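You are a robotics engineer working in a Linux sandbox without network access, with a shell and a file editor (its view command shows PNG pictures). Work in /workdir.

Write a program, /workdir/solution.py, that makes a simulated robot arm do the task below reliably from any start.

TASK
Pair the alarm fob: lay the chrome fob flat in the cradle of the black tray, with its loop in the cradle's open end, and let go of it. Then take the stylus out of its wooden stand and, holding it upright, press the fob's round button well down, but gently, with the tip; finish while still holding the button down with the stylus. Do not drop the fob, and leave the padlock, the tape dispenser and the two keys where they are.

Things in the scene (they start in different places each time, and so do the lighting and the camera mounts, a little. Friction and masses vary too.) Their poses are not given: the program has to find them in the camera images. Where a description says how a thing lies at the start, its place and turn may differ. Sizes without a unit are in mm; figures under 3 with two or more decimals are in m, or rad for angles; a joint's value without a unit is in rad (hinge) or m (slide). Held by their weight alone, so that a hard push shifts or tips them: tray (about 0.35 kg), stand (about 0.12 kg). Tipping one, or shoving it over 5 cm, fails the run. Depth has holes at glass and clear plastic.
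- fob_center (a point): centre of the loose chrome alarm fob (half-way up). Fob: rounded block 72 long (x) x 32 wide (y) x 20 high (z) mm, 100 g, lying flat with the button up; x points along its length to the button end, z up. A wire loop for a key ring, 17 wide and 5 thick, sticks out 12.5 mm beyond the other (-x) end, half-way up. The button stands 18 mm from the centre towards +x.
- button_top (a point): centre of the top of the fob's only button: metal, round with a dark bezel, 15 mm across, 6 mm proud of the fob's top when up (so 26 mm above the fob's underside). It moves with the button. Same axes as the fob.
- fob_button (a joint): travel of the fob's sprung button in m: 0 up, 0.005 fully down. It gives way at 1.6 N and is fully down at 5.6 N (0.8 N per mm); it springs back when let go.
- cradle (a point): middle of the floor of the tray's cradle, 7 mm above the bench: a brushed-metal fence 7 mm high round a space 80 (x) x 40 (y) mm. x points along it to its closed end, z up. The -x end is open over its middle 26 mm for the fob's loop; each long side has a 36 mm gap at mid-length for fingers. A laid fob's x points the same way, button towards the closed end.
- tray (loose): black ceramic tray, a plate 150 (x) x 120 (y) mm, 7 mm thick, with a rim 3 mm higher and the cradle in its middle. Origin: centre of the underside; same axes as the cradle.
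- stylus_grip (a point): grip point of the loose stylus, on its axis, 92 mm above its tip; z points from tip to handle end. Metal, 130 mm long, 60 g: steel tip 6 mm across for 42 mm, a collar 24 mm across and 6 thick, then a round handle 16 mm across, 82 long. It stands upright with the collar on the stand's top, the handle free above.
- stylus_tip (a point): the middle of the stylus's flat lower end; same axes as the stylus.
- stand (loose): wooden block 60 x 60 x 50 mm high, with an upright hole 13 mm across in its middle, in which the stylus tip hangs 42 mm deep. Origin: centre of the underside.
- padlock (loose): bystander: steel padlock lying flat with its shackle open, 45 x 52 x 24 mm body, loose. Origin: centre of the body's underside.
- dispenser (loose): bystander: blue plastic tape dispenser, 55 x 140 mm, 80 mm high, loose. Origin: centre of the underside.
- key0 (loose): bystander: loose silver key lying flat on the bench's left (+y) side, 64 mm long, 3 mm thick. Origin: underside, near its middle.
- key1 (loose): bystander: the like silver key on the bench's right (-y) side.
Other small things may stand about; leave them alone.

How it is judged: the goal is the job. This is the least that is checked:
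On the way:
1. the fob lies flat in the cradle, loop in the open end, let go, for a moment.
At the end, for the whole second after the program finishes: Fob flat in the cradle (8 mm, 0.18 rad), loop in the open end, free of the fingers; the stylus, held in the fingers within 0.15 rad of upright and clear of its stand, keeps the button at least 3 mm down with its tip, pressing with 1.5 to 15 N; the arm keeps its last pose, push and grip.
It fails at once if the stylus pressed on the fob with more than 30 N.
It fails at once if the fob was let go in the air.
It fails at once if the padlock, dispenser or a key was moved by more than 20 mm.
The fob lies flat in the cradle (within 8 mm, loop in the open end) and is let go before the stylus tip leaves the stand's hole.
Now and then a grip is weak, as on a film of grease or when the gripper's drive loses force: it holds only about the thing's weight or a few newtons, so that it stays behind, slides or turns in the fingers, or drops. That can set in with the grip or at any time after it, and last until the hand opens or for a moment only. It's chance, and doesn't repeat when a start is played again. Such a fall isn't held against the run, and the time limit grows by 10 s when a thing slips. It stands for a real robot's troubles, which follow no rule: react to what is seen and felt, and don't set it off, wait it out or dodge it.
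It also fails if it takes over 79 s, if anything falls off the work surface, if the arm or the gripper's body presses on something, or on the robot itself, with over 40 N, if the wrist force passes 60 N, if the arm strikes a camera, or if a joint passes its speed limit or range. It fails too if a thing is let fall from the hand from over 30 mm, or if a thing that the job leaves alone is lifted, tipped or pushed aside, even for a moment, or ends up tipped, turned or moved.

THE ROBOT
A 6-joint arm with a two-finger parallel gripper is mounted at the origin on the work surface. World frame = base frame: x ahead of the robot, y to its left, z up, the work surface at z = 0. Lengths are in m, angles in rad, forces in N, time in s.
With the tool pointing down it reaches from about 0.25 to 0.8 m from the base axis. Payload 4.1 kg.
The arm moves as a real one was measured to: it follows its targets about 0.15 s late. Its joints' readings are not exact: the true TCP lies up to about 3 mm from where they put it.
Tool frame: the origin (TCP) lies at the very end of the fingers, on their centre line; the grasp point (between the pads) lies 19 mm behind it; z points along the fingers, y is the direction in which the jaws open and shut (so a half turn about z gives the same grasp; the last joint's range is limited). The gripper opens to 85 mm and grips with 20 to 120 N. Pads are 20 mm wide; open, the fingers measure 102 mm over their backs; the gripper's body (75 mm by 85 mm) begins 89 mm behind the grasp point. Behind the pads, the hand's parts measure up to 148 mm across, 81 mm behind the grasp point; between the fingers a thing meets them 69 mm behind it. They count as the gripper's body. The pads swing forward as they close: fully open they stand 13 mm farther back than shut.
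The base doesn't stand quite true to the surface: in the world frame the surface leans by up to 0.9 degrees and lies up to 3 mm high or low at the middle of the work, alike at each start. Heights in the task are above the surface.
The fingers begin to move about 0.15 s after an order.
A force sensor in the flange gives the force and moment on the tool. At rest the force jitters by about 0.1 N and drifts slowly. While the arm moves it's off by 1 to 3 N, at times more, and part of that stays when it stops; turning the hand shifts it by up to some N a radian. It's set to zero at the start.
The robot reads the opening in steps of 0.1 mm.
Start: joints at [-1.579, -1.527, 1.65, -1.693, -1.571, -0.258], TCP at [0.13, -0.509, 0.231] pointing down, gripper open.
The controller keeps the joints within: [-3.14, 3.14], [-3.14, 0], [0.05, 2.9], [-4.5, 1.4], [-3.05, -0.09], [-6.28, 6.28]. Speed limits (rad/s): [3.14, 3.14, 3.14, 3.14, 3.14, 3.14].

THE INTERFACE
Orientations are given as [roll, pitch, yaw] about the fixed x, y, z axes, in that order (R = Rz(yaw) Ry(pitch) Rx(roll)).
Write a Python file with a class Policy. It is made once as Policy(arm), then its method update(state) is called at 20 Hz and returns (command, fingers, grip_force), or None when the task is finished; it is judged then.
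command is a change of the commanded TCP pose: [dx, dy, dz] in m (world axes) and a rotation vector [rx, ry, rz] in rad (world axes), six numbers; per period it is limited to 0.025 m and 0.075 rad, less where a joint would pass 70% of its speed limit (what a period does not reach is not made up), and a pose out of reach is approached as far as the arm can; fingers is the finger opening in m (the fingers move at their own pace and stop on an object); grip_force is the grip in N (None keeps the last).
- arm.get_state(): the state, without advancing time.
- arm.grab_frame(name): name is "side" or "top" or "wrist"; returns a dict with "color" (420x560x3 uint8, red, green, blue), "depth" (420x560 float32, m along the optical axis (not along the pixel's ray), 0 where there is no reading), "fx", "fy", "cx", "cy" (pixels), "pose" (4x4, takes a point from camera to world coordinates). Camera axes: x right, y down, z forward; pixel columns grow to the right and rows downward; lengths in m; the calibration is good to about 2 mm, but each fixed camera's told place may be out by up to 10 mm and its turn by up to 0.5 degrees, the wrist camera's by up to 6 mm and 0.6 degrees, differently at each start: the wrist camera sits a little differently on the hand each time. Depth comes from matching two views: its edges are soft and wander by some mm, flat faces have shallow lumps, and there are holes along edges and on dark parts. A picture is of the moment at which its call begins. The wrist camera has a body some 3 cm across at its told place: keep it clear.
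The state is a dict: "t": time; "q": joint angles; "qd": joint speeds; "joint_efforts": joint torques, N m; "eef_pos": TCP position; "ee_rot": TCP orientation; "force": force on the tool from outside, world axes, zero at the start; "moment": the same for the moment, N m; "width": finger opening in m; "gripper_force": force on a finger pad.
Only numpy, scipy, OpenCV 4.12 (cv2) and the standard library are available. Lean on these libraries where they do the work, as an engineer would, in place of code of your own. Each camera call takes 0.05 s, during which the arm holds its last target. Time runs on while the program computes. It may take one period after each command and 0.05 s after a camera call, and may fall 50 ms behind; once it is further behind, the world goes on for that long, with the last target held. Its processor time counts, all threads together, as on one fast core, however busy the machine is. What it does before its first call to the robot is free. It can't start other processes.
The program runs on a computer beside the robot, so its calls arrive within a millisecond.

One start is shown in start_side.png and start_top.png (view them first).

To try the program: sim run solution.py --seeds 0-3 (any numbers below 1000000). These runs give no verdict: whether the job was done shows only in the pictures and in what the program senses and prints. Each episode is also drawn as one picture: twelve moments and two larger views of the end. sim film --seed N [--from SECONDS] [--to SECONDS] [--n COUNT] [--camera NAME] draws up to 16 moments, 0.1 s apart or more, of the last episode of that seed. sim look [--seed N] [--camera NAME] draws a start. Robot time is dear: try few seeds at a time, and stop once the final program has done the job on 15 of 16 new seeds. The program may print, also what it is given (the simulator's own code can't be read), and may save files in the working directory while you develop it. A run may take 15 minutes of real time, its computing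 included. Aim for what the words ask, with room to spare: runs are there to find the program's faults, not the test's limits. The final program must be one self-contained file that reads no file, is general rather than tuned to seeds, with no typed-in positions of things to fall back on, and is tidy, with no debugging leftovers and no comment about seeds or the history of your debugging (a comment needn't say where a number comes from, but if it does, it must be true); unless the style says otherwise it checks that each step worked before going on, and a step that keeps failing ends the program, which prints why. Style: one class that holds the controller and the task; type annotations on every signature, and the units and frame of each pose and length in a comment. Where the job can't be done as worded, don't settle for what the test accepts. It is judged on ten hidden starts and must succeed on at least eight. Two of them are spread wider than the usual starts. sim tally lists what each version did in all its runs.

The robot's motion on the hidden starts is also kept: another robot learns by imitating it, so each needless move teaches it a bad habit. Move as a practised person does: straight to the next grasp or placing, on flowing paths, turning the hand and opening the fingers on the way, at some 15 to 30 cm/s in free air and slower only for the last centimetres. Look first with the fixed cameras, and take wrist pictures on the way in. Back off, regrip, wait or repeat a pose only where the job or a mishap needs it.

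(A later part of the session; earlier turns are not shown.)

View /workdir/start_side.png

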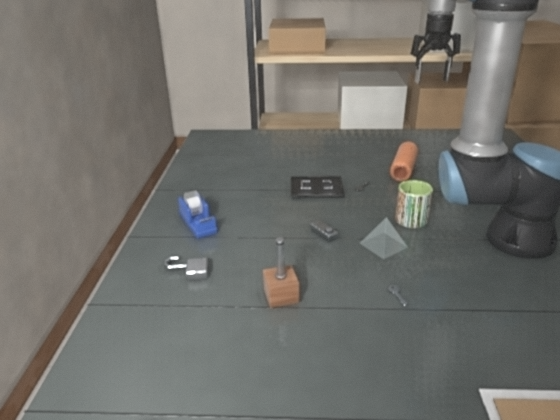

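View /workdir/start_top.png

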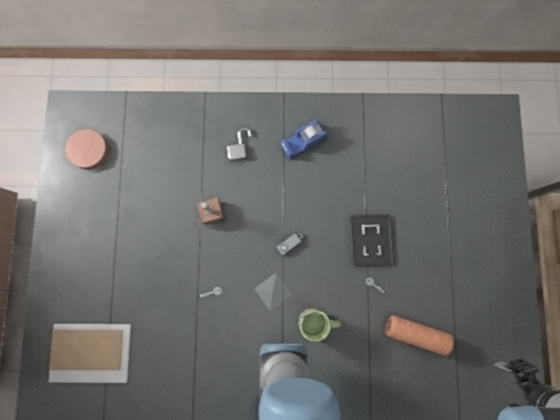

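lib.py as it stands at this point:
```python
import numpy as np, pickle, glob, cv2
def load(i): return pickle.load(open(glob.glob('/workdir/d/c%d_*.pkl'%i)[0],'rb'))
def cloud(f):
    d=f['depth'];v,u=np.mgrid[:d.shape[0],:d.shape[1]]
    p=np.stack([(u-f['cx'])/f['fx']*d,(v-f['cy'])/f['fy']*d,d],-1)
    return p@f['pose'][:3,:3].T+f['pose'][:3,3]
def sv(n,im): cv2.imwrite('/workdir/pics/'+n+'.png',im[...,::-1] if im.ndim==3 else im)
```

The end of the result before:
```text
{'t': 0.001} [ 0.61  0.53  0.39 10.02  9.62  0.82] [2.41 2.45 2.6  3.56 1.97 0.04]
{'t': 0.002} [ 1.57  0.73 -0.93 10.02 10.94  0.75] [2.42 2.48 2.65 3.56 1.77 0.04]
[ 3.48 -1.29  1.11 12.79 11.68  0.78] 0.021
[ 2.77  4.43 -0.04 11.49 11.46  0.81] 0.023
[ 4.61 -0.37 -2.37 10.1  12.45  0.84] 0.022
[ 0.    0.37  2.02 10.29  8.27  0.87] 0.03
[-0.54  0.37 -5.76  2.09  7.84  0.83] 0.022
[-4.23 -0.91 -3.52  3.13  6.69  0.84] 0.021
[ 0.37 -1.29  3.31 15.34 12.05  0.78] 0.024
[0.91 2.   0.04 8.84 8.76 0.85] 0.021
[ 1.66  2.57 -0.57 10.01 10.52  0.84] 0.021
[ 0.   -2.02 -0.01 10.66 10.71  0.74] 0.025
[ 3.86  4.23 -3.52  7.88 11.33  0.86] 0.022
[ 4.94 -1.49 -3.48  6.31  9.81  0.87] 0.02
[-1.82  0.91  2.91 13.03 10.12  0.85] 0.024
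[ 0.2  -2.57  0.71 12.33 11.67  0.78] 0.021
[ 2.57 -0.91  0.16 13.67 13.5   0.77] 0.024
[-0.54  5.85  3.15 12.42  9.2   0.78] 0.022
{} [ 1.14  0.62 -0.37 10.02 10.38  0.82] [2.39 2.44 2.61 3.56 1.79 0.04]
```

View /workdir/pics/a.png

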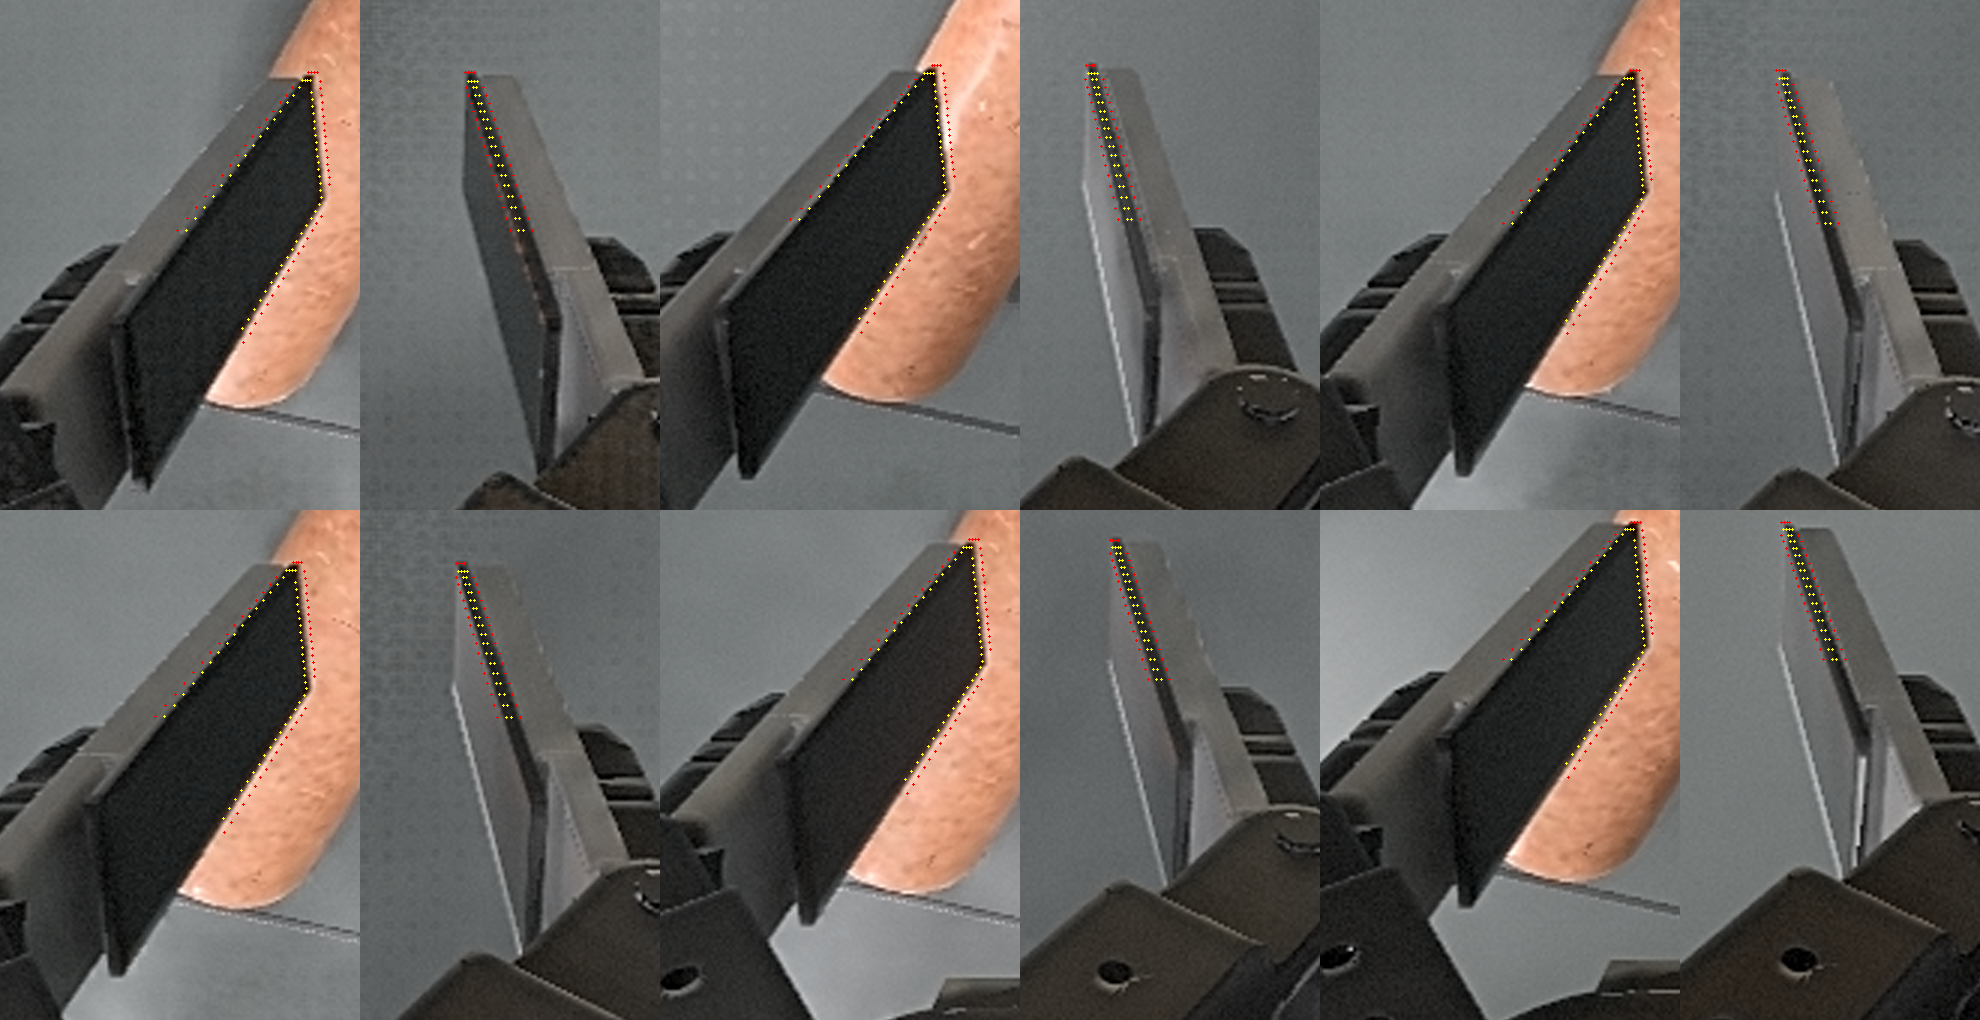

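```bash
cd /workdir; cat > solution.py <<'E'
"""Lay the alarm fob in its cradle, then press its button with the stylus.

Units are m, rad, N and s. A pose is a 4x4 matrix that takes points from a thing's own
frame to the world frame, unless a comment names another frame. The things' own frames:
  fob     centre of the underside, x towards the button, z up
  tray    centre of the underside, x towards the cradle's closed end, z up
  stand   centre of the underside, z up
  stylus  middle of the tip, z towards the handle end
  tool    TCP, z along the fingers, y across the jaws, x towards the wrist camera
"""
from typing import Any, Callable, Iterator, Optional, Sequence

import cv2
import numpy as np
from scipy.ndimage import gaussian_filter1d
from scipy.optimize import least_squares
from scipy.spatial.distance import cdist
from scipy.spatial.transform import Rotation

Array = np.ndarray
View = dict[str, Any]  # one camera picture with its point cloud, see Policy._look
Steps = Iterator[None]  # a part of the task; it yields once per control period

PERIOD = 0.05  # s

# Sizes in m, each along z of the thing's own frame unless it says otherwise.
FOB_TOP = 0.020
FOB_WIDTH = 0.032  # along y
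BUTTON = np.array([0.018, 0.0, 0.026])  # top of the released button, fob frame
CRADLE_FLOOR = 0.007
FENCE_TOP = 0.014
STAND_TOP = 0.050
TIP_IN_STAND = 0.008  # height of the hanging stylus's tip, stand frame
COLLAR = (0.042, 0.048)
STYLUS_LENGTH = 0.130
HANDLE_WIDTH = 0.016  # diameter

# Grasps: height of the TCP in the thing's frame (m), jaw openings (m), grip forces (N).
FOB_GRASP = 0.004
STYLUS_GRASP = 0.073
FOB_OPENING = 0.058
STYLUS_OPENING = 0.048
FOB_GRIP = 50.0
STYLUS_GRIP = 70.0

# Motion of the TCP.
CRUISE_SPEED = 0.27  # m/s
TURN_SPEED = 1.3  # rad/s
ACCELERATION = 0.8  # m/s^2
FEEL_SPEED = 0.010  # m/s, while a contact is awaited
CLEARANCE = 0.015  # m, kept above whatever the hand passes over

TOUCH_FORCE = 4.0  # N, tells that a held thing has met its support
PRESS_FORCE = 9.0  # N, between the 5.6 N that bottom the button and the 15 N allowed
ATTEMPTS = 4

TEMPLATE_CELL = 0.00025  # m per pixel of the stored templates
TEMPLATE_REACH = 0.066  # m from a template's centre to its border


class Policy:
    """Finds the things, plans the hand's paths and carries out the task."""

    def __init__(self, arm: Any) -> None:
        self.arm = arm
        self.models = self._build_models()
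        self.templates: dict[tuple[str, float], list[Array]] = {}
        self.state: dict[str, Any] = {}
        self.commanded = np.eye(4)  # tool pose that the commands so far add up to
        self.target = np.eye(4)  # tool pose wanted now
        self.opening = FOB_OPENING  # m
        self.grip = FOB_GRIP  # N
        self.camera_shift = np.zeros(3)  # m, tool frame: true less told wrist camera place
        self.bench = np.eye(4)  # pose whose xy plane is the work surface
        self.obstacles = np.zeros((0, 3))  # m, world: tops of the things to pass over
        self.fob = np.eye(4)  # poses as last seen
        self.tray = np.eye(4)
        self.stand = np.eye(4)
        self.stylus = np.eye(4)
        self.held = np.eye(4)  # pose of the held thing in the tool frame
        self.held_width = 0.0  # m, opening that the held thing fills; 0 with an empty hand
        self.steps = self._task()

    # ------------------------------------------------------------------ controller

    def update(self, state: dict[str, Any]) -> Optional[tuple[Array, float, float]]:
        """Advance the task by one period and command the step towards its target."""
        if not self.state:
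            self.commanded = self._tool_pose(state)
            self.target = self.commanded.copy()
        self.state = state
        try:
            next(self.steps)
        except StopIteration:
            return None
        except RuntimeError as error:
            print(f"Giving up: {error}")
            return None
        step = self._difference(self.target, self.commanded)
        x, y = self.commanded[:2, 3]
        swing = (x * step[1] - y * step[0]) / (x * x + y * y)  # rad, about the base axis
        # Stay inside the per-period limits, so that no part of a step is ever lost.
        step /= max(1.0, np.linalg.norm(step[:3]) / 0.0245, np.linalg.norm(step[3:]) / 0.074,
                    (abs(step[5] - swing) + np.linalg.norm(step[3:5])) / 0.1)
        self.commanded = self._nudged(self.commanded, step)
        return step, self.opening, self.grip

    def _move(self, goal: Array, *, rise: float = 0.03, drop: float = 0.05, hang: float = 0.0,
              end_speed: float = 0.0, aim: Optional[Callable[[], Array]] = None,
              aim_at: Sequence[float] = (), check: Optional[Callable[[], None]] = None,
              check_at: Sequence[float] = ()) -> Steps:
        """Take the tool to the pose `goal` in one flowing move: up, across and down.

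        It leaves straight up for `rise` m and arrives straight down for `drop` m, at
        `end_speed` m/s. A held thing hangs `hang` m below the TCP. `aim` gives a better
        goal when `aim_at` m of the path are left; `check` is run after `check_at` m.
        """
        start = self.target.copy()
        points, along = self._plan_path(start[:3, 3], goal[:3, 3], rise, drop, hang)
        length = along[-1]
        turn = self._difference(goal, start)[3:]
        # The hand turns while it is clear of both ends, and is done before the last look.
        ends = np.array([max(rise, 0.02), drop + 0.03])
        ends *= min(1.0, 0.6 * length / ends.sum())
        turned = np.clip((along - ends[0]) / (length - ends.sum()), 0.0, 1.0)
        turned = gaussian_filter1d(turned, ends.min() / 3 / along[1], mode="nearest")
        turned = (turned - turned[0]) / (turned[-1] - turned[0])
        times = self._time_path(points, along, turned * np.linalg.norm(turn), end_speed)

        aims, checks = sorted(aim_at), sorted(check_at, reverse=True)
        wanted, correction = np.zeros(6), np.zeros(6)  # world: goal as seen less as planned
        clock, last = 0.0, self.state["t"] - PERIOD
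        while clock < times[-1] or np.abs(wanted - correction).max() > 3e-4:
            clock += min(self.state["t"] - last, 2 * PERIOD)
            last = self.state["t"]
            correction += 0.35 * (wanted - correction)
            place = np.array([np.interp(clock, times, axis) for axis in points.T])
            pose = self._nudged(start, np.r_[place - start[:3, 3],
                                             turn * np.interp(clock, times, turned)])
            self.target = self._nudged(pose, correction)
            yield
            self._check_grip()
            gone = np.interp(clock, times, along)
            if check and checks and gone >= checks[-1]:
                checks.pop()
                check()
            elif aim and aims and length - gone <= aims[-1]:
                aims = [left for left in aims if left < length - gone]
                wanted = self._difference(aim(), goal)

    def _plan_path(self, start: Array, goal: Array, rise: float, drop: float,
                   hang: float) -> tuple[Array, Array]:
        """Evenly spaced TCP places (world) from start to goal, and the path length at each."""
        share = np.linspace(0.0, 1.0, 41)
        line = start[:2] + share[:, None] * (goal[:2] - start[:2])
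        span = np.linalg.norm(goal[:2] - start[:2])
        # The hand widens upwards: at each distance from its axis it begins this far up.
        underside = np.interp(cdist(line, self.obstacles[:, :2]),
                              [0.060, 0.061, 0.090, 0.091, 0.125, 0.126],
                              [-hang, 0.0, 0.07, 0.15, 0.15, 1.0])
        needed = (self.obstacles[:, 2] - underside).max(axis=1, initial=-1.0) + CLEARANCE

        bend = min(0.035, 0.3 * span)  # m, height of the two rounded corners
        sweep = min(0.5, 0.10 / max(span, 1e-6))  # their share of the way across
        heights = np.array([start[2] + rise + (bend if rise else 0.0), goal[2] + drop + bend])
        t = np.linspace(0.0, 1.0, 20)[:, None]
        for _ in range(8):
            # The profile's rows are (share of the way across, height).
            first, second = np.array([0.0, heights[0]]), np.array([1.0, heights[1]])
            lead = min(bend, heights[0] - start[2])
            across = sweep * (second - first)
            profile = np.vstack([first - (1 - t) ** 2 * [0.0, lead] + t ** 2 * across,
                                 second - (1 - t) ** 2 * across - t ** 2 * [0.0, bend]])
            lack = (needed - np.interp(share, *profile.T)).clip(0.0)
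            if lack.max() < 0.001 or span < 0.01:
                break
            heights += [lack[:21].max(), lack[20:].max()]
        profile = np.vstack([[0.0, start[2]], profile, [1.0, goal[2]]])
        corners = np.c_[start[:2] + profile[:, :1] * (goal[:2] - start[:2]), profile[:, 1]]
        marks = np.r_[0.0, np.cumsum(np.linalg.norm(np.diff(corners, axis=0), axis=1) + 1e-7)]
        along = np.linspace(0.0, marks[-1], max(20, int(marks[-1] / 0.002)))
        return np.stack([np.interp(along, marks, axis) for axis in corners.T], axis=1), along

    @staticmethod
    def _time_path(points: Array, along: Array, angles: Array, end_speed: float) -> Array:
        """Time (s) at each point of a path, within the speed and acceleration limits."""
        spacing = along[1]
        heading = gaussian_filter1d(np.gradient(points, spacing, axis=0), 2, axis=0)
        curvature = np.linalg.norm(np.gradient(heading, spacing, axis=0), axis=1)
        speed = np.minimum.reduce([
            np.sqrt(1.5 * ACCELERATION / (curvature + 1e-6)),
            TURN_SPEED / (np.gradient(angles, spacing) + 1e-6),
            np.minimum(max(end_speed, 0.02) + 4.0 * (along[-1] - along), CRUISE_SPEED)])
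        speed[0], speed[-1] = 0.0, end_speed
        gain = 2 * ACCELERATION * along  # squared speed that can be gained along the way
        squared = np.minimum(np.minimum.accumulate(speed ** 2 - gain) + gain,
                             np.minimum.accumulate((speed ** 2 + gain)[::-1])[::-1] - gain)
        speed = np.sqrt(squared.clip(0.0))
        return np.r_[0.0, np.cumsum(2 * spacing / (speed[1:] + speed[:-1]))]

    def _wait(self, seconds: float) -> Steps:
        for _ in range(round(seconds / PERIOD)):
            yield

    def _grasp(self, width: float, grip: float, name: str) -> Steps:
        """Close on a thing `width` m wide with `grip` N and make sure it is there."""
        self.opening, self.grip = 0.0, grip
        yield from self._wait(0.25)
        for _ in range(20):
            before = self.state["width"]
            yield
            if abs(self.state["width"] - before) < 0.0003:
                break
        if abs(self.state["width"] - width) > 0.004:
            raise RuntimeError(f"the fingers missed the {name}")
        self.held_width = width

    def _check_grip(self) -> None:
        if self.state["width"] < self.held_width - 0.006:
            self.held_width = 0.0
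            raise RuntimeError("the held thing slipped out of the fingers")

    def _release(self, opening: float) -> Steps:
        """Open the jaws towards `opening` m and wait until they are well clear."""
        clear = min(self.held_width + 0.008, opening - 0.002)
        self.opening, self.held_width = opening, 0.0
        for _ in range(30):
            yield
            if self.state["width"] > clear:
                return
        raise RuntimeError("the fingers do not open")

    def _touch_down(self, reach: float) -> Steps:
        """Lower the hand by at most `reach` m until what it holds meets a support."""
        rest = self.state["force"][2]
        for _ in range(round(reach / (FEEL_SPEED * PERIOD))):
            self.target[2, 3] -= FEEL_SPEED * PERIOD
            yield
            self._check_grip()
            force = self.state["force"][2]
            if force - rest > TOUCH_FORCE:
                self.target[2, 3] = self.state["eef_pos"][2]
                return
            rest += 0.1 * (force - rest)
        raise RuntimeError("no support was felt under the held thing")

    # ------------------------------------------------------------------------ task

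    def _task(self) -> Steps:
        self._survey()
        yield from self._pick_fob()
        yield from self._lay_fob()
        yield from self._pick_stylus()
        yield from self._press_button()
        print("Done: the fob is in its cradle and the stylus holds its button down.")

    def _pick_fob(self) -> Steps:
        def aim() -> Array:
            view = self._look("wrist")
            self.fob = self._find_fob(view, self._on_bench(view, self.fob))
            return self._above(self.fob, FOB_GRASP, goal)

        self.opening = FOB_OPENING
        goal = self._above(self.fob, FOB_GRASP, self.target)
        yield from self._move(goal, rise=0.0, drop=0.07, aim=aim, aim_at=(0.12, 0.05))
        yield from self._grasp(FOB_WIDTH, FOB_GRIP, "fob")
        self.held = np.linalg.inv(self._tool_pose(self.state)) @ self.fob

    def _lay_fob(self) -> Steps:
        def laid() -> Array:
            return self.tray @ self._pose(z=CRADLE_FLOOR + 0.002) @ np.linalg.inv(self.held)

        def aim() -> Array:
            view = self._look("wrist")
            self._see_held_fob(view)
            self._see_tray(view)
            return laid()

        yield from self._move(laid(), rise=0.02, drop=0.025, hang=FOB_GRASP,
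                              end_speed=FEEL_SPEED, aim=aim, aim_at=(0.11, 0.06, 0.028))
        yield from self._touch_down(0.012)
        yield from self._release(STYLUS_OPENING)
        self.fob = self.tray @ self._pose(z=CRADLE_FLOOR)

    def _pick_stylus(self) -> Steps:
        def check() -> None:
            self.fob = self._find_fob(self._look("wrist"), self.fob)

        def aim() -> Array:
            view = self._look("wrist")
            score, pose = self._find(view, "stylus", self._on_bench(view, self.stylus), 0.025, [0.0])
            self.stylus = pose @ self._pose(z=TIP_IN_STAND)
            return self._above(self.stylus, STYLUS_GRASP, goal, True)

        goal = self._above(self.stylus, STYLUS_GRASP, self.target, True)
        self.obstacles = np.vstack([self.obstacles, self.stylus[:3, 3] + [0, 0, STYLUS_LENGTH]])
        yield from self._move(goal, rise=0.035, drop=0.08, aim=aim, aim_at=(0.15, 0.09),
                              check=check, check_at=(0.04,))
        self.obstacles = self.obstacles[:-1]
        yield from self._grasp(HANDLE_WIDTH, STYLUS_GRIP, "stylus")
        self.held = np.linalg.inv(self._tool_pose(self.state)) @ self.stylus
        self.held[1, 3] = 0.0

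    def _press_button(self) -> Steps:
        def poised() -> Array:
            pose = self.target.copy()
            pose[:3, 3] = (self.fob @ np.r_[BUTTON + [0, 0, 0.003], 1.0])[:3] - pose[:3, :3] @ self.held[:3, 3]
            return pose

        def check() -> None:
            self._look("wrist")

        def aim() -> Array:
            view = self._look("wrist")
            self.fob = self._find_fob(view, self.fob)
            return poised()

        yield from self._move(poised(), rise=0.055, drop=0.02, hang=STYLUS_GRASP,
                              end_speed=FEEL_SPEED, aim=aim, aim_at=(0.08, 0.025),
                              check=check, check_at=(0.03,))
        rest = self.state["force"][2]
        for _ in range(100):
            force = self.state["force"][2] - rest
            if force > PRESS_FORCE - 1:
                break
            self.target[2, 3] -= PERIOD * np.interp(force, [3.0, 5.0], [FEEL_SPEED, 0.002])
            yield
        yield from self._wait(1.0)
        self._look("wrist")

    # ------------------------------------------------------------------ perception

    def _survey(self) -> None:
        """Find the things with the top camera and calibrate the wrist camera."""
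        view = self._look("top")
        self.bench = self._fit_bench(view, np.eye(4), (0.03, 0.012, 0.006, 0.004))
        self.tray = self._search(view, "tray", 2 * np.pi)
        self.stand = self._search(view, "stand", np.pi / 2)
        self.fob = self._search(view, "fob", 2 * np.pi)
        self.stylus = self.stand @ self._pose(z=TIP_IN_STAND)
        self._map_obstacles(view)
        self._calibrate_wrist(self._look("wrist"))

    def _look(self, camera: str) -> View:
        """Take a picture; its points are in the world frame, NaN where depth is missing."""
        tool = self._tool_pose(self.arm.get_state())
        frame = self.arm.grab_frame(camera)
        pose = np.array(frame["pose"])
        if camera == "wrist":
            pose[:3, 3] += tool[:3, :3] @ self.camera_shift
        lens = np.array([[frame["fx"], 0, frame["cx"]], [0, frame["fy"], frame["cy"]], [0, 0, 1]])
        depth = cv2.medianBlur(frame["depth"], 3)
        depth[depth <= 0] = np.nan
        rows, columns = np.indices(depth.shape, dtype=np.float32)
        points = cv2.transform(cv2.merge([columns * depth, rows * depth, depth]),
                               np.c_[pose[:3, :3] @ np.linalg.inv(lens), pose[:3, 3]])
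        red, green, blue = cv2.split(frame["color"].astype(np.float32) + 10.0)
        return {"tool": tool, "camera": pose, "points": points, "close": camera == "wrist",
                "projection": lens @ np.linalg.inv(pose)[:3],
                "shade": cv2.log(red + green + blue), "wood": cv2.log(red / blue)}

    def _calibrate_wrist(self, view: View) -> None:
        """Find the wrist camera's true place from the outline of the open jaws' dark pads."""
        face = self.state["width"] / 2  # m, tool frame, as are the edges below
        back, end = face + 0.0012, -0.013
        edges = [  # from, to, step towards the lighter side, number of probes
            ((0.01, -face, end), (-0.01, -face, end), (0, 0, 0.002), 16),
            ((-0.01, -face, end), (-0.01, -face, -0.05), (-0.001, 0, 0), 16),
            ((0.01, -back, end), (0.01, -back, -0.06), (0, -0.0005, 0), 16),
            ((0.01, back, end), (0.01, back, -0.06), (0, 0.0005, 0), 16),
            ((0.01, face, end), (0.01, face, -0.06), (0, -0.0005, 0), 16),
            ((0.01, face, end), (0.01, back, end), (0, 0, 0.0015), 4),
            ((0.01, -face, end), (0.01, -back, end), (0, 0, 0.0015), 4)]
        probes = np.vstack([np.linspace(a, b, count + 2)[1:-1] + side * np.array(step)
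                            for side in (1, -1) for a, b, step, count in edges])
        projection = view["projection"] @ view["tool"]
        shift, score = np.zeros(3), 0.0
        for reach, count, blur in ((0.010, 17, 1.5), (0.0015, 9, 0.7), (0.0004, 5, 0.7)):
            axis = np.linspace(-reach, reach, count)
            shifts = shift + np.stack(np.meshgrid(axis, axis, axis), axis=-1).reshape(-1, 3)
            pixels = cv2.perspectiveTransform((probes - shifts[:, None]).astype(np.float32), projection)
            shade = cv2.remap(cv2.GaussianBlur(view["shade"], (0, 0), blur), pixels, None, cv2.INTER_LINEAR)
            light, dark = np.split(shade, 2, axis=1)
            scores = np.tanh((light - dark) / 0.6).mean(axis=1)
            shift, score = shifts[scores.argmax()], scores.max()
        if score > 0.4:
            self.camera_shift = shift

    def _fit_bench(self, view: View, guess: Array, bands: Sequence[float]) -> Array:
        """The work surface's pose, fitted to the points within ever narrower bands (m)."""
        points = view["points"][::6, ::6].reshape(-1, 3)
        if view["close"]:
            points = points[np.abs(self._local(self.tray, points)[:, :2]).max(axis=1) > 0.09]
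        return self._fit_plane(points, guess, bands)

    def _fit_plane(self, points: Array, guess: Array, bands: Sequence[float]) -> Array:
        """`guess`, raised and tilted so that its xy plane lies in most of the world points."""
        local = self._local(guess, points)
        local = local[np.abs(local[:, 2]) < 2 * bands[0]]
        if len(local) < 30:
            return guess
        terms = np.c_[local[:, :2], np.ones(len(local))]
        plane = np.array([0.0, 0.0, np.median(local[:, 2])])
        for band in bands:
            near = np.abs(terms @ plane - local[:, 2]) < band
            plane = np.linalg.lstsq(terms[near], local[near, 2], rcond=None)[0]
        tilt = self._pose(z=plane[2])
        tilt[:3, :3] = Rotation.align_vectors([-plane[0], -plane[1], 1.0], [0, 0, 1.0])[0].as_matrix()
        return guess @ tilt

    def _on_bench(self, view: View, pose: Array) -> Array:
        """`pose`, set down flat on the work surface as this view shows it."""
        local = np.linalg.inv(self.bench) @ pose
        flat = self._pose(*local[:2, 3], yaw=np.arctan2(local[1, 0], local[0, 0]))
        return self._fit_bench(view, self.bench @ flat, (0.008, 0.003, 0.002))

    def _map_obstacles(self, view: View) -> None:
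        """Keep the points of whatever stands on the bench, except the fob and the stylus."""
        points = view["points"].copy()
        height = self._local(self.bench, points)[..., 2]
        robot = cv2.dilate((height > 0.17).astype(np.uint8), np.ones((13, 13))) > 0
        # Glass gives no depth: take each wide hole for a thing 0.08 m high.
        glass = cv2.morphologyEx(np.isnan(height).astype(np.uint8), cv2.MORPH_OPEN, np.ones((5, 5))) > 0
        rows, columns = np.nonzero(glass)
        plane = self.bench @ self._pose(z=0.08)
        spots = np.linalg.solve((view["projection"] @ plane)[:, [0, 1, 3]],
                                np.stack([columns, rows, np.ones(len(rows))]))
        points[glass] = (plane[:3, [0, 1, 3]] @ (spots / spots[2])).T
        points = points[::2, ::2][((glass | (height > 0.02)) & ~robot)[::2, ::2]]
        reach = np.linalg.norm(points[:, :2], axis=1)
        keep = (reach > 0.2) & (reach < 0.95)
        for pose in (self.fob, self.stand):
            keep &= np.linalg.norm(points[:, :2] - pose[:2, 3], axis=1) > 0.05
        block = [self.stand @ [x, y, STAND_TOP, 1.0] for x in (-0.03, 0.03) for y in (-0.03, 0.03)]
        self.obstacles = np.vstack([points[keep], np.array(block)[:, :3]])

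    @staticmethod
    def _build_models() -> dict[str, list[tuple[str, float, float, Array]]]:
        """Each thing as level layers: (cue, height in m, drop at its edge in m, template).

        A template is positive where the cue ("level": height, "shade": brightness,
        "wood": redness) should be high, negative where low; its x and y are the thing's.
        """
        axis = np.arange(-TEMPLATE_REACH, TEMPLATE_REACH, TEMPLATE_CELL) + TEMPLATE_CELL / 2
        x, y = np.meshgrid(axis, axis)

        def box(half_x: float, half_y: float, centre_x: float = 0.0) -> Array:
            return np.maximum(abs(x - centre_x) - half_x, abs(y) - half_y)

        def layer(cue: str, height: float, drop: float, high: Array, low: Array,
                  weight: float) -> tuple[str, float, float, Array]:
            template = (high / high.sum() - low / low.sum()) * weight / 2
            return cue, height, drop, template.astype(np.float32)

        def band(distance: Array, near: float, far: float) -> Array:
            return (distance > near) & (distance < far)

        body, loop = box(0.036, 0.016), box(0.00625, 0.0085, -0.04225)
        around = band(body, 0.0, 0.008) & (loop > 0.001)
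        button, radius = np.hypot(x - BUTTON[0], y), np.hypot(x, y)
        space, block = box(0.040, 0.020), box(0.030, 0.030)
        fence = band(space, 0.0, 0.004) & (abs(x) > 0.018) & ((x > 0) | (abs(y) > 0.013))
        floor = band(space, -0.005, 0.009) & ~fence
        top = TIP_IN_STAND + STYLUS_LENGTH
        handle_end = layer("level", top, 0.03, radius < 0.008, band(radius, 0.008, 0.014), 0.3)
        return {
            "fob": [
                layer("level", FOB_TOP, 0.020, body < 0, around, 0.35),
                layer("shade", FOB_TOP - 0.001, 0.0, band(body, -0.005, 0.0), around & (body < 0.005), 0.25),
                layer("level", BUTTON[2], 0.006, button < 0.0075, (body < -0.002) & (button > 0.011), 0.1),
                layer("shade", BUTTON[2], 0.0, band(button, 0.004, 0.0072), band(button, 0.0075, 0.0095), 0.2),
                layer("level", 0.0125, 0.0125, loop < 0, loop[:, ::-1] < 0, 0.1)],
            "tray": [
                layer("shade", FENCE_TOP, 0.0, fence, floor, 0.75),
                layer("level", FENCE_TOP, 0.007, fence, floor, 0.25)],
            "stand": [
                layer("level", STAND_TOP, 0.030, block < 0, band(block, 0.0, 0.014), 0.4),
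                layer("wood", STAND_TOP, 0.0, band(block, -0.012, 0.0), band(block, 0.0, 0.012), 0.3),
                handle_end],
            "stylus": [
                handle_end,
                layer("shade", top, 0.0, band(radius, 0.005, 0.008), band(radius, 0.008, 0.011), 0.3),
                layer("wood", TIP_IN_STAND + COLLAR[1], 0.0, band(radius, 0.012, 0.016),
                      band(radius, 0.008, 0.012), 0.4)]}

    def _match(self, view: View, name: str, base: Array, reach: float, yaws: Array,
               cell: float) -> Array:
        """Scores [yaw, y, x] of a thing standing on the xy plane of the pose `base`.

        The places lie `cell` m apart, up to `reach` m either way from base's origin.
        """
        if (name, cell) not in self.templates:
            side = 2 * round(TEMPLATE_REACH / cell) + 1
            fine = round(side * cell / TEMPLATE_CELL)
            self.templates[name, cell] = [
                cv2.resize(cv2.getRectSubPix(template, (fine, fine), ((len(template) - 1) / 2,) * 2),
                           (side, side), interpolation=cv2.INTER_AREA) * (fine / side) ** 2
                for *_, template in self.models[name]]
        middle, places = round(TEMPLATE_REACH / cell), round(reach / cell)
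        half = middle + places
        size = (2 * half + 1,) * 2
        height = cv2.transform(view["points"], np.linalg.inv(base)[2:3])
        flags = cv2.INTER_LINEAR | cv2.WARP_INVERSE_MAP
        scores = np.zeros((len(yaws), 2 * places + 1, 2 * places + 1), np.float32)
        for (cue, level, drop, _), template in zip(self.models[name], self.templates[name, cell]):
            grid = np.array([[cell, 0, -half * cell], [0, cell, -half * cell], [0, 0, level], [0, 0, 1]])
            warp = view["projection"] @ base @ grid
            above = cv2.warpPerspective(height, warp, size, flags=flags, borderValue=np.nan) - level
            seen = above < 0.015  # the rest is hidden behind something, or has no depth
            if cue == "level":
                drop = min(drop, 0.008) if view["close"] else drop
                image = np.tanh(4 * above / drop + 2)
            else:
                image = cv2.warpPerspective(view[cue], warp, size, flags=flags)
                window, mask = (2 * round(0.010 / cell) + 1,) * 2, seen.astype(np.float32)
                image = np.tanh((image - cv2.blur(image * mask, window) / (cv2.blur(mask, window) + 1e-6)) / 0.15)
            image = np.where(seen, image, 0).astype(np.float32)
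            for score, yaw in zip(scores, yaws):
                spin = cv2.getRotationMatrix2D((middle, middle), -np.degrees(yaw), 1.0)
                score += cv2.matchTemplate(image, cv2.warpAffine(template, spin, template.shape), cv2.TM_CCORR)
        return scores

    def _best(self, view: View, name: str, base: Array, reach: float, yaws: Array,
              cell: float) -> tuple[float, Array]:
        """Score and pose of the best match; the arguments are those of _match."""
        scores = self._match(view, name, base, reach, yaws, cell)
        turn, row, column = np.unravel_index(scores.argmax(), scores.shape)
        places = round(reach / cell)
        return float(scores.max()), base @ self._pose(
            (column - places) * cell, (row - places) * cell, yaw=yaws[turn])

    def _find(self, view: View, name: str, guess: Array, reach: float,
              yaws: Sequence[float]) -> tuple[float, Array]:
        """Score and pose of a thing within `reach` m of `guess`, turned by about one of `yaws`."""
        _, pose = self._best(view, name, guess, reach, np.array(yaws), 0.002)
        return self._best(view, name, pose, 0.003, np.linspace(-0.05, 0.05, 5), 0.00075)

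    def _search(self, view: View, name: str, symmetry: float) -> Array:
        """Pose of a thing anywhere on the bench in front of the robot; `symmetry` in rad."""
        base, reach, cell = self.bench @ self._pose(x=0.5), 0.5, 0.004
        yaws = np.arange(0.0, symmetry, np.pi / 12)
        scores = self._match(view, name, base, reach, yaws, cell)
        peaks, found = scores.max(axis=0), []
        for _ in range(3):
            column, row = cv2.minMaxLoc(peaks)[3]
            cv2.circle(peaks, (column, row), round(0.05 / cell), -1.0, -1)
            guess = base @ self._pose(column * cell - reach, row * cell - reach,
                                      yaw=yaws[scores[:, row, column].argmax()])
            turns = np.linspace(-0.2, 0.2, 7)
            found.append(self._best(view, name, guess, 0.010, np.r_[turns, turns + np.pi], 0.002))
        score, pose = found[int(np.argmax([score for score, _ in found]))]
        self.dbg = [round(s, 2) for s, _ in found]
        if score < 0.2:
            raise RuntimeError(f"the {name} is not to be seen")
        return pose

    def _find_fob(self, view: View, guess: Array) -> Array:
        """Pose of the fob near the pose `guess`, either way round."""
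        turns = np.linspace(-0.18, 0.18, 5)
        score, pose = self._find(view, "fob", guess, 0.024, np.r_[turns, turns + np.pi])
        return self._level_fob(view, pose, (0.006, 0.002, 0.001))

    def _level_fob(self, view: View, guess: Array, bands: Sequence[float]) -> Array:
        """The fob's pose `guess`, raised and tilted to suit the top face in view."""
        points = view["points"][::2, ::2].reshape(-1, 3)
        x, y, _ = self._local(guess, points).T
        face = (abs(x) < 0.032) & (abs(y) < 0.012) & (np.hypot(x - BUTTON[0], y) > 0.012)
        return self._fit_plane(points[face], guess @ self._pose(z=FOB_TOP), bands) @ self._pose(z=-FOB_TOP)

    def _see_held_fob(self, view: View) -> None:
        guess = self._level_fob(view, view["tool"] @ self.held, (0.012, 0.004, 0.002, 0.001))
        score, pose = self._find(view, "fob", guess, 0.012, [0.0])
        self.held = np.linalg.inv(view["tool"]) @ pose

    def _see_tray(self, view: View) -> None:
        score, pose = self._find(view, "tray", self._on_bench(view, self.tray), 0.024, [-0.06, 0.0, 0.06])
        if score > 0.25:
            self.tray = pose

    # -------------------------------------------------------------------- geometry

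    def _above(self, thing: Array, height: float, near: Array, any_yaw: bool = False) -> Array:
        """Tool pose pointing down, `height` m up the thing's z axis, nearest the pose `near`."""
        yaw = np.arctan2(near[1, 0], near[0, 0])
        if not any_yaw:
            yaw += (np.arctan2(thing[1, 0], thing[0, 0]) - yaw + np.pi / 2) % np.pi - np.pi / 2
        pose = self.bench @ self._pose(yaw=yaw) @ np.diag([1.0, -1.0, -1.0, 1.0])
        pose[:3, 3] = thing[:3, 3] + height * thing[:3, 2]
        return pose

    @staticmethod
    def _pose(x: float = 0.0, y: float = 0.0, z: float = 0.0, yaw: float = 0.0) -> Array:
        cos, sin = np.cos(yaw), np.sin(yaw)
        return np.array([[cos, -sin, 0, x], [sin, cos, 0, y], [0, 0, 1, z], [0, 0, 0, 1]])

    @staticmethod
    def _tool_pose(state: dict[str, Any]) -> Array:
        pose = np.eye(4)
        pose[:3, :3] = Rotation.from_euler("xyz", state["ee_rot"]).as_matrix()
        pose[:3, 3] = state["eef_pos"]
        return pose

    @staticmethod
    def _local(pose: Array, points: Array) -> Array:
        """World points in the frame of `pose`."""
        return (points - pose[:3, 3]) @ pose[:3, :3]

    @staticmethod
    def _difference(pose: Array, origin: Array) -> Array:
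        """Shift (m) and rotation vector (rad), in world axes, that take `origin` to `pose`."""
        turn = Rotation.from_matrix(pose[:3, :3] @ origin[:3, :3].T)
        return np.r_[pose[:3, 3] - origin[:3, 3], turn.as_rotvec()]

    @staticmethod
    def _nudged(pose: Array, step: Array) -> Array:
        """`pose` after a shift and a turn as given by _difference."""
        result = pose.copy()
        result[:3, 3] += step[:3]
        result[:3, :3] = Rotation.from_rotvec(step[3:]).as_matrix() @ pose[:3, :3]
        return result
E
cat > off.py <<'E'
from lib import *
import time, solution as S
np.set_printoptions(precision=4,suppress=True,linewidth=170)
class Arm:
    def get_state(s): return s.st
    def grab_frame(s,n): return s.f[n]
def xyz(T): return np.r_[T[:3,3],np.arctan2(T[1,0],T[0,0])]
def mk(o):
    a=Arm();a.st=o['st'];a.f=o;p=S.Policy(a);p.state=a.st;return a,p
E
cat > t.py <<'E'
from off import *
for i in range(16):
    a,p=mk(load(i));o=p._search
    def s(*k):
        r=o(*k);print(k[1],p.dbg,xyz(r).round(2),end=' ');return r
    p._search=s;t=time.process_time();p._survey();print(p.camera_shift,len(p.obstacles),round(time.process_time()-t,2))
for k in range(3):
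    fr,log,_=pickle.load(open('d/l%d.pkl'%k,'rb'))
    a,p=mk(dict(top=fr[0],wrist=fr[1],st=fr[1]['st']));p._survey();print('top',xyz(p.fob),xyz(p.tray),xyz(p.stand))
    for f in fr[2:]:
        a.st=f['st'];a.f={'wrist':f};t=time.process_time();v=p._look('wrist');n={'stand':'stylus'}.get(f['tag'],f['tag'])
        s,T=p._find(v,n,p._on_bench(v,getattr(p,n)),.024,[-.1,0,.1]);print(n,round(s,2),xyz(T),xyz(p._level_fob(v,T,(.006,.002,.001))) if n=='fob' else '',round(time.process_time()-t,3))
E
OMP_NUM_THREADS=1 python3 t.py 2>&1
```

```text
tray [0.38, 0.22, 0.2] [ 0.66 -0.28  0.    0.26] stand [0.39, 0.31, 0.3] [ 0.62  0.23 -0.    0.79] fob [0.59, 0.29, 0.3] [ 0.46  0.01  0.   -2.09] [ 0.0032 -0.0014  0.0013] 1389 0.66
tray [0.39, 0.23, 0.2] [ 0.64 -0.26 -0.01 -0.07] stand [0.39, 0.31, 0.29] [ 0.6   0.17 -0.01 -3.07] fob [0.49, 0.35, 0.27] [ 0.56  0.06 -0.01 -0.59] [0.0023 0.0043 0.0001] 1535 0.61
tray [0.38, 0.2, 0.19] [ 0.63 -0.23  0.01 -0.46] stand [0.33, 0.32, 0.29] [0.54 0.27 0.01 1.05] fob [0.52, 0.32, 0.31] [0.45 0.09 0.01 0.07] [ 0.0043 -0.0004 -0.0017] 1437 0.62
tray [0.36, 0.23, 0.2] [ 0.49 -0.23  0.01 -0.33] stand [0.38, 0.31, 0.3] [ 0.58  0.32 -0.    1.31] fob [0.45, 0.32, 0.24] [ 0.48  0.05  0.   -0.13] [-0.0004  0.0002  0.0022] 1627 0.63
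tray [0.36, 0.21, 0.17] [ 0.5  -0.31 -0.   -0.33] stand [0.38, 0.3, 0.29] [ 0.49  0.23 -0.01 -0.  ] fob [0.53, 0.32, 0.29] [ 0.45  0.05 -0.01  0.92] [-0.0009  0.0002 -0.005 ] 1346 0.62
tray [0.36, 0.23, 0.19] [ 0.53  0.24 -0.01 -0.46] stand [0.37, 0.3, 0.3] [ 0.46 -0.25 -0.    1.31] fob [0.43, 0.33, 0.28] [ 0.55  0.01 -0.    1.38] [-0.0044 -0.001  -0.0029] 1658 0.63
tray [0.36, 0.21, 0.22] [ 0.53  0.33 -0.   -0.13] stand [0.39, 0.3, 0.28] [ 0.47 -0.34  0.01  0.52] fob [0.55, 0.28, 0.28] [ 0.56  0.07 -0.    2.36] [ 0.     -0.0014  0.0043] 1566 0.62
tray [0.41, 0.21, 0.21] [ 0.67 -0.21  0.    0.33] stand [0.4, 0.37, 0.28] [ 0.45  0.28  0.   -0.13] fob [0.46, 0.31, 0.26] [ 0.44  0.11  0.   -0.26] [0.0007 0.0019 0.0004] 1455 0.63
tray [0.39, 0.21, 0.18] [ 0.58  0.18  0.   -0.13] stand [0.37, 0.32, 0.3] [ 0.53 -0.19  0.01  1.31] fob [0.38, 0.31, 0.28] [ 0.57 -0.06  0.01  2.75] [0.0012 0.0025 0.0004] 1582 0.68
tray [0.37, 0.21, 0.21] [ 0.49  0.38 -0.01  0.39] stand [0.38, 0.31, 0.31] [ 0.49 -0.32  0.   -2.16] fob [0.52, 0.34, 0.29] [ 0.49  0.03 -0.    2.36] [-0.0004 -0.0021  0.0005] 1446 0.5
tray [0.38, 0.21, 0.19] [ 0.47 -0.22 -0.    0.33] stand [0.38, 0.28, 0.28] [ 0.58  0.19 -0.01  1.31] fob [0.42, 0.33, 0.28] [ 0.61  0.05 -0.01 -1.57] [ 0.0034  0.0041 -0.0033] 1518 0.47
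tray [0.4, 0.21, 0.21] [ 0.64  0.26 -0.   -0.33] stand [0.37, 0.32, 0.3] [ 0.48 -0.35  0.01 -3.07] fob [0.5, 0.33, 0.26] [0.43 0.1  0.   0.52] [ 0.0046 -0.0014 -0.003 ] 1334 0.51
tray [0.36, 0.24, 0.19] [ 0.64 -0.21  0.   -0.4 ] stand [0.38, 0.33, 0.28] [ 0.64  0.18 -0.    1.31] fob [0.46, 0.34, 0.3] [0.56 0.09 0.   0.07] [-0.0021  0.0009  0.0032] 1494 0.67
tray [0.4, 0.2, 0.22] [ 0.66 -0.15  0.01 -0.52] stand [0.37, 0.31, 0.31] [ 0.53  0.19  0.   -2.75] fob [0.45, 0.35, 0.29] [ 0.55  0.01  0.01 -2.09] [-0.0002 -0.0027  0.0014] 1442 0.66
tray [0.41, 0.2, 0.22] [ 0.51  0.3  -0.    0.26] stand [0.42, 0.31, 0.29] [ 0.48 -0.15  0.   -2.03] fob [0.46, 0.36, 0.32] [ 0.57 -0.08  0.   -1.38] [ 0.0023 -0.0009  0.0003] 1560 0.52
tray [0.36, 0.24, 0.2] [ 0.47  0.25  0.   -0.13] stand [0.39, 0.3, 0.28] [ 0.44 -0.14  0.01  0.52] fob [0.51, 0.35, 0.31] [0.49 0.01 0.   1.57] [-0.0009  0.0059  0.0037] 1591 0.5
top [ 0.463   0.0062  0.0031 -2.0943] [ 0.6615 -0.2786  0.0026  0.2618] [ 0.6174  0.2346 -0.0005  0.7854]
fob 0.67 [ 0.4558  0.0034  0.0031 -2.0693] [ 0.4555  0.0035  0.0026 -2.0693] 0.078
fob 0.75 [ 0.4568  0.0037  0.003  -2.0443] [ 0.4565  0.0038  0.0029 -2.0443] 0.075
fob 0.74 [ 0.4573  0.0034  0.003  -2.0443] [ 0.457   0.0036  0.0028 -2.0443] 0.075
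fob 0.74 [ 0.4575  0.0034  0.0027 -2.0443] [ 0.4573  0.0037  0.0026 -2.0444] 0.075
fob 0.76 [ 0.4569  0.0037  0.0024 -2.0443] [ 0.4568  0.0037  0.0022 -2.0443] 0.075
fob 0.75 [ 0.4569  0.0037  0.0024 -2.0443] [ 0.4568  0.0038  0.0023 -2.0443] 0.076
tray 0.08 [ 0.6587 -0.276   0.003   0.2618]  0.034
tray 0.7 [ 0.6585 -0.2781  0.0031  0.2368]  0.034
tray 0.56 [ 0.6585 -0.2779  0.0036  0.2368]  0.033
tray 0.53 [ 0.6585 -0.2779  0.0036  0.2368]  0.033
stylus 0.17 [0.6057 0.236  0.0004 0.7854]  0.05
stylus 0.51 [0.6069 0.2365 0.0001 0.7854]  0.047
stylus 0.52 [ 0.6075  0.237  -0.      0.7854]  0.047
stylus 0.54 [ 0.6075  0.237  -0.      0.7854]  0.048
top [ 0.552   0.012  -0.0049  1.3757] [ 0.527   0.2382 -0.0064 -0.457 ] [ 0.4579 -0.2485 -0.0018  1.309 ]
fob 0.29 [ 0.5521  0.0127 -0.0038  1.3757] [ 0.5536  0.0118 -0.0026  1.3748] 0.078
fob 0.65 [ 0.552   0.012  -0.0031  1.3757] [ 0.552   0.0119 -0.0031  1.3758] 0.074
fob 0.71 [ 0.5518  0.0113 -0.0028  1.3757] [ 0.5517  0.0111 -0.0028  1.3758] 0.075
fob 0.71 [ 0.5526  0.0111 -0.0026  1.4257] [ 0.5522  0.0112 -0.0025  1.4257] 0.072
fob 0.67 [ 0.5526  0.0111 -0.002   1.4257] [ 0.5525  0.0111 -0.0019  1.4257] 0.071
fob 0.68 [ 0.5526  0.0111 -0.0018  1.4007] [ 0.5525  0.0112 -0.0017  1.4007] 0.072
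tray 0.13 [ 0.5252  0.2391 -0.0041 -0.4569]  0.034
tray 0.53 [ 0.5259  0.2388 -0.0038 -0.4319]  0.033
tray 0.46 [ 0.5262  0.2395 -0.0036 -0.4569]  0.033
tray 0.49 [ 0.5262  0.2395 -0.0036 -0.4569]  0.032
stylus 0.58 [ 0.4597 -0.2544  0.0012  1.3091]  0.049
stylus 0.55 [ 0.46   -0.2532  0.0007  1.3091]  0.046
stylus 0.54 [ 0.46   -0.2532  0.0006  1.3091]  0.046
stylus 0.52 [ 0.4596 -0.2531  0.0006  1.3091]  0.045
top [ 0.5654 -0.0776  0.0008 -1.3756] [ 0.514   0.2954 -0.0025  0.2618] [ 0.477  -0.1543  0.0026 -2.0277]
fob 0.54 [ 0.5642 -0.088   0.0042 -1.3506] [ 0.564  -0.0879  0.0039 -1.3506] 0.076
fob 0.66 [ 0.5661 -0.0876  0.0043 -1.3756] [ 0.5659 -0.0876  0.0041 -1.3756] 0.072
fob 0.69 [ 0.5674 -0.0874  0.0045 -1.3756] [ 0.5674 -0.0873  0.0044 -1.3756] 0.073
fob 0.68 [ 0.5672 -0.0866  0.004  -1.3756] [ 0.5671 -0.0867  0.0038 -1.3756] 0.073
fob 0.67 [ 0.5665 -0.0868  0.0034 -1.3756] [ 0.5664 -0.0868  0.0031 -1.3756] 0.072
fob 0.66 [ 0.5666 -0.0875  0.0034 -1.3756] [ 0.5665 -0.0875  0.0031 -1.3756] 0.074
tray 0.24 [0.5191 0.2823 0.0005 0.2618]  0.033
tray 0.51 [0.5196 0.2853 0.0005 0.2368]  0.033
tray 0.53 [0.5198 0.2867 0.0006 0.2118]  0.033
tray 0.58 [0.5198 0.2867 0.0006 0.2118]  0.033
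stylus 0.45 [ 0.4806 -0.1605  0.0059 -2.0277]  0.05
stylus 0.47 [ 0.4794 -0.1613  0.0059 -2.0277]  0.048
stylus 0.44 [ 0.4791 -0.162   0.0059 -2.0277]  0.047
stylus 0.48 [ 0.4787 -0.1626  0.0059 -2.0277]  0.047
```

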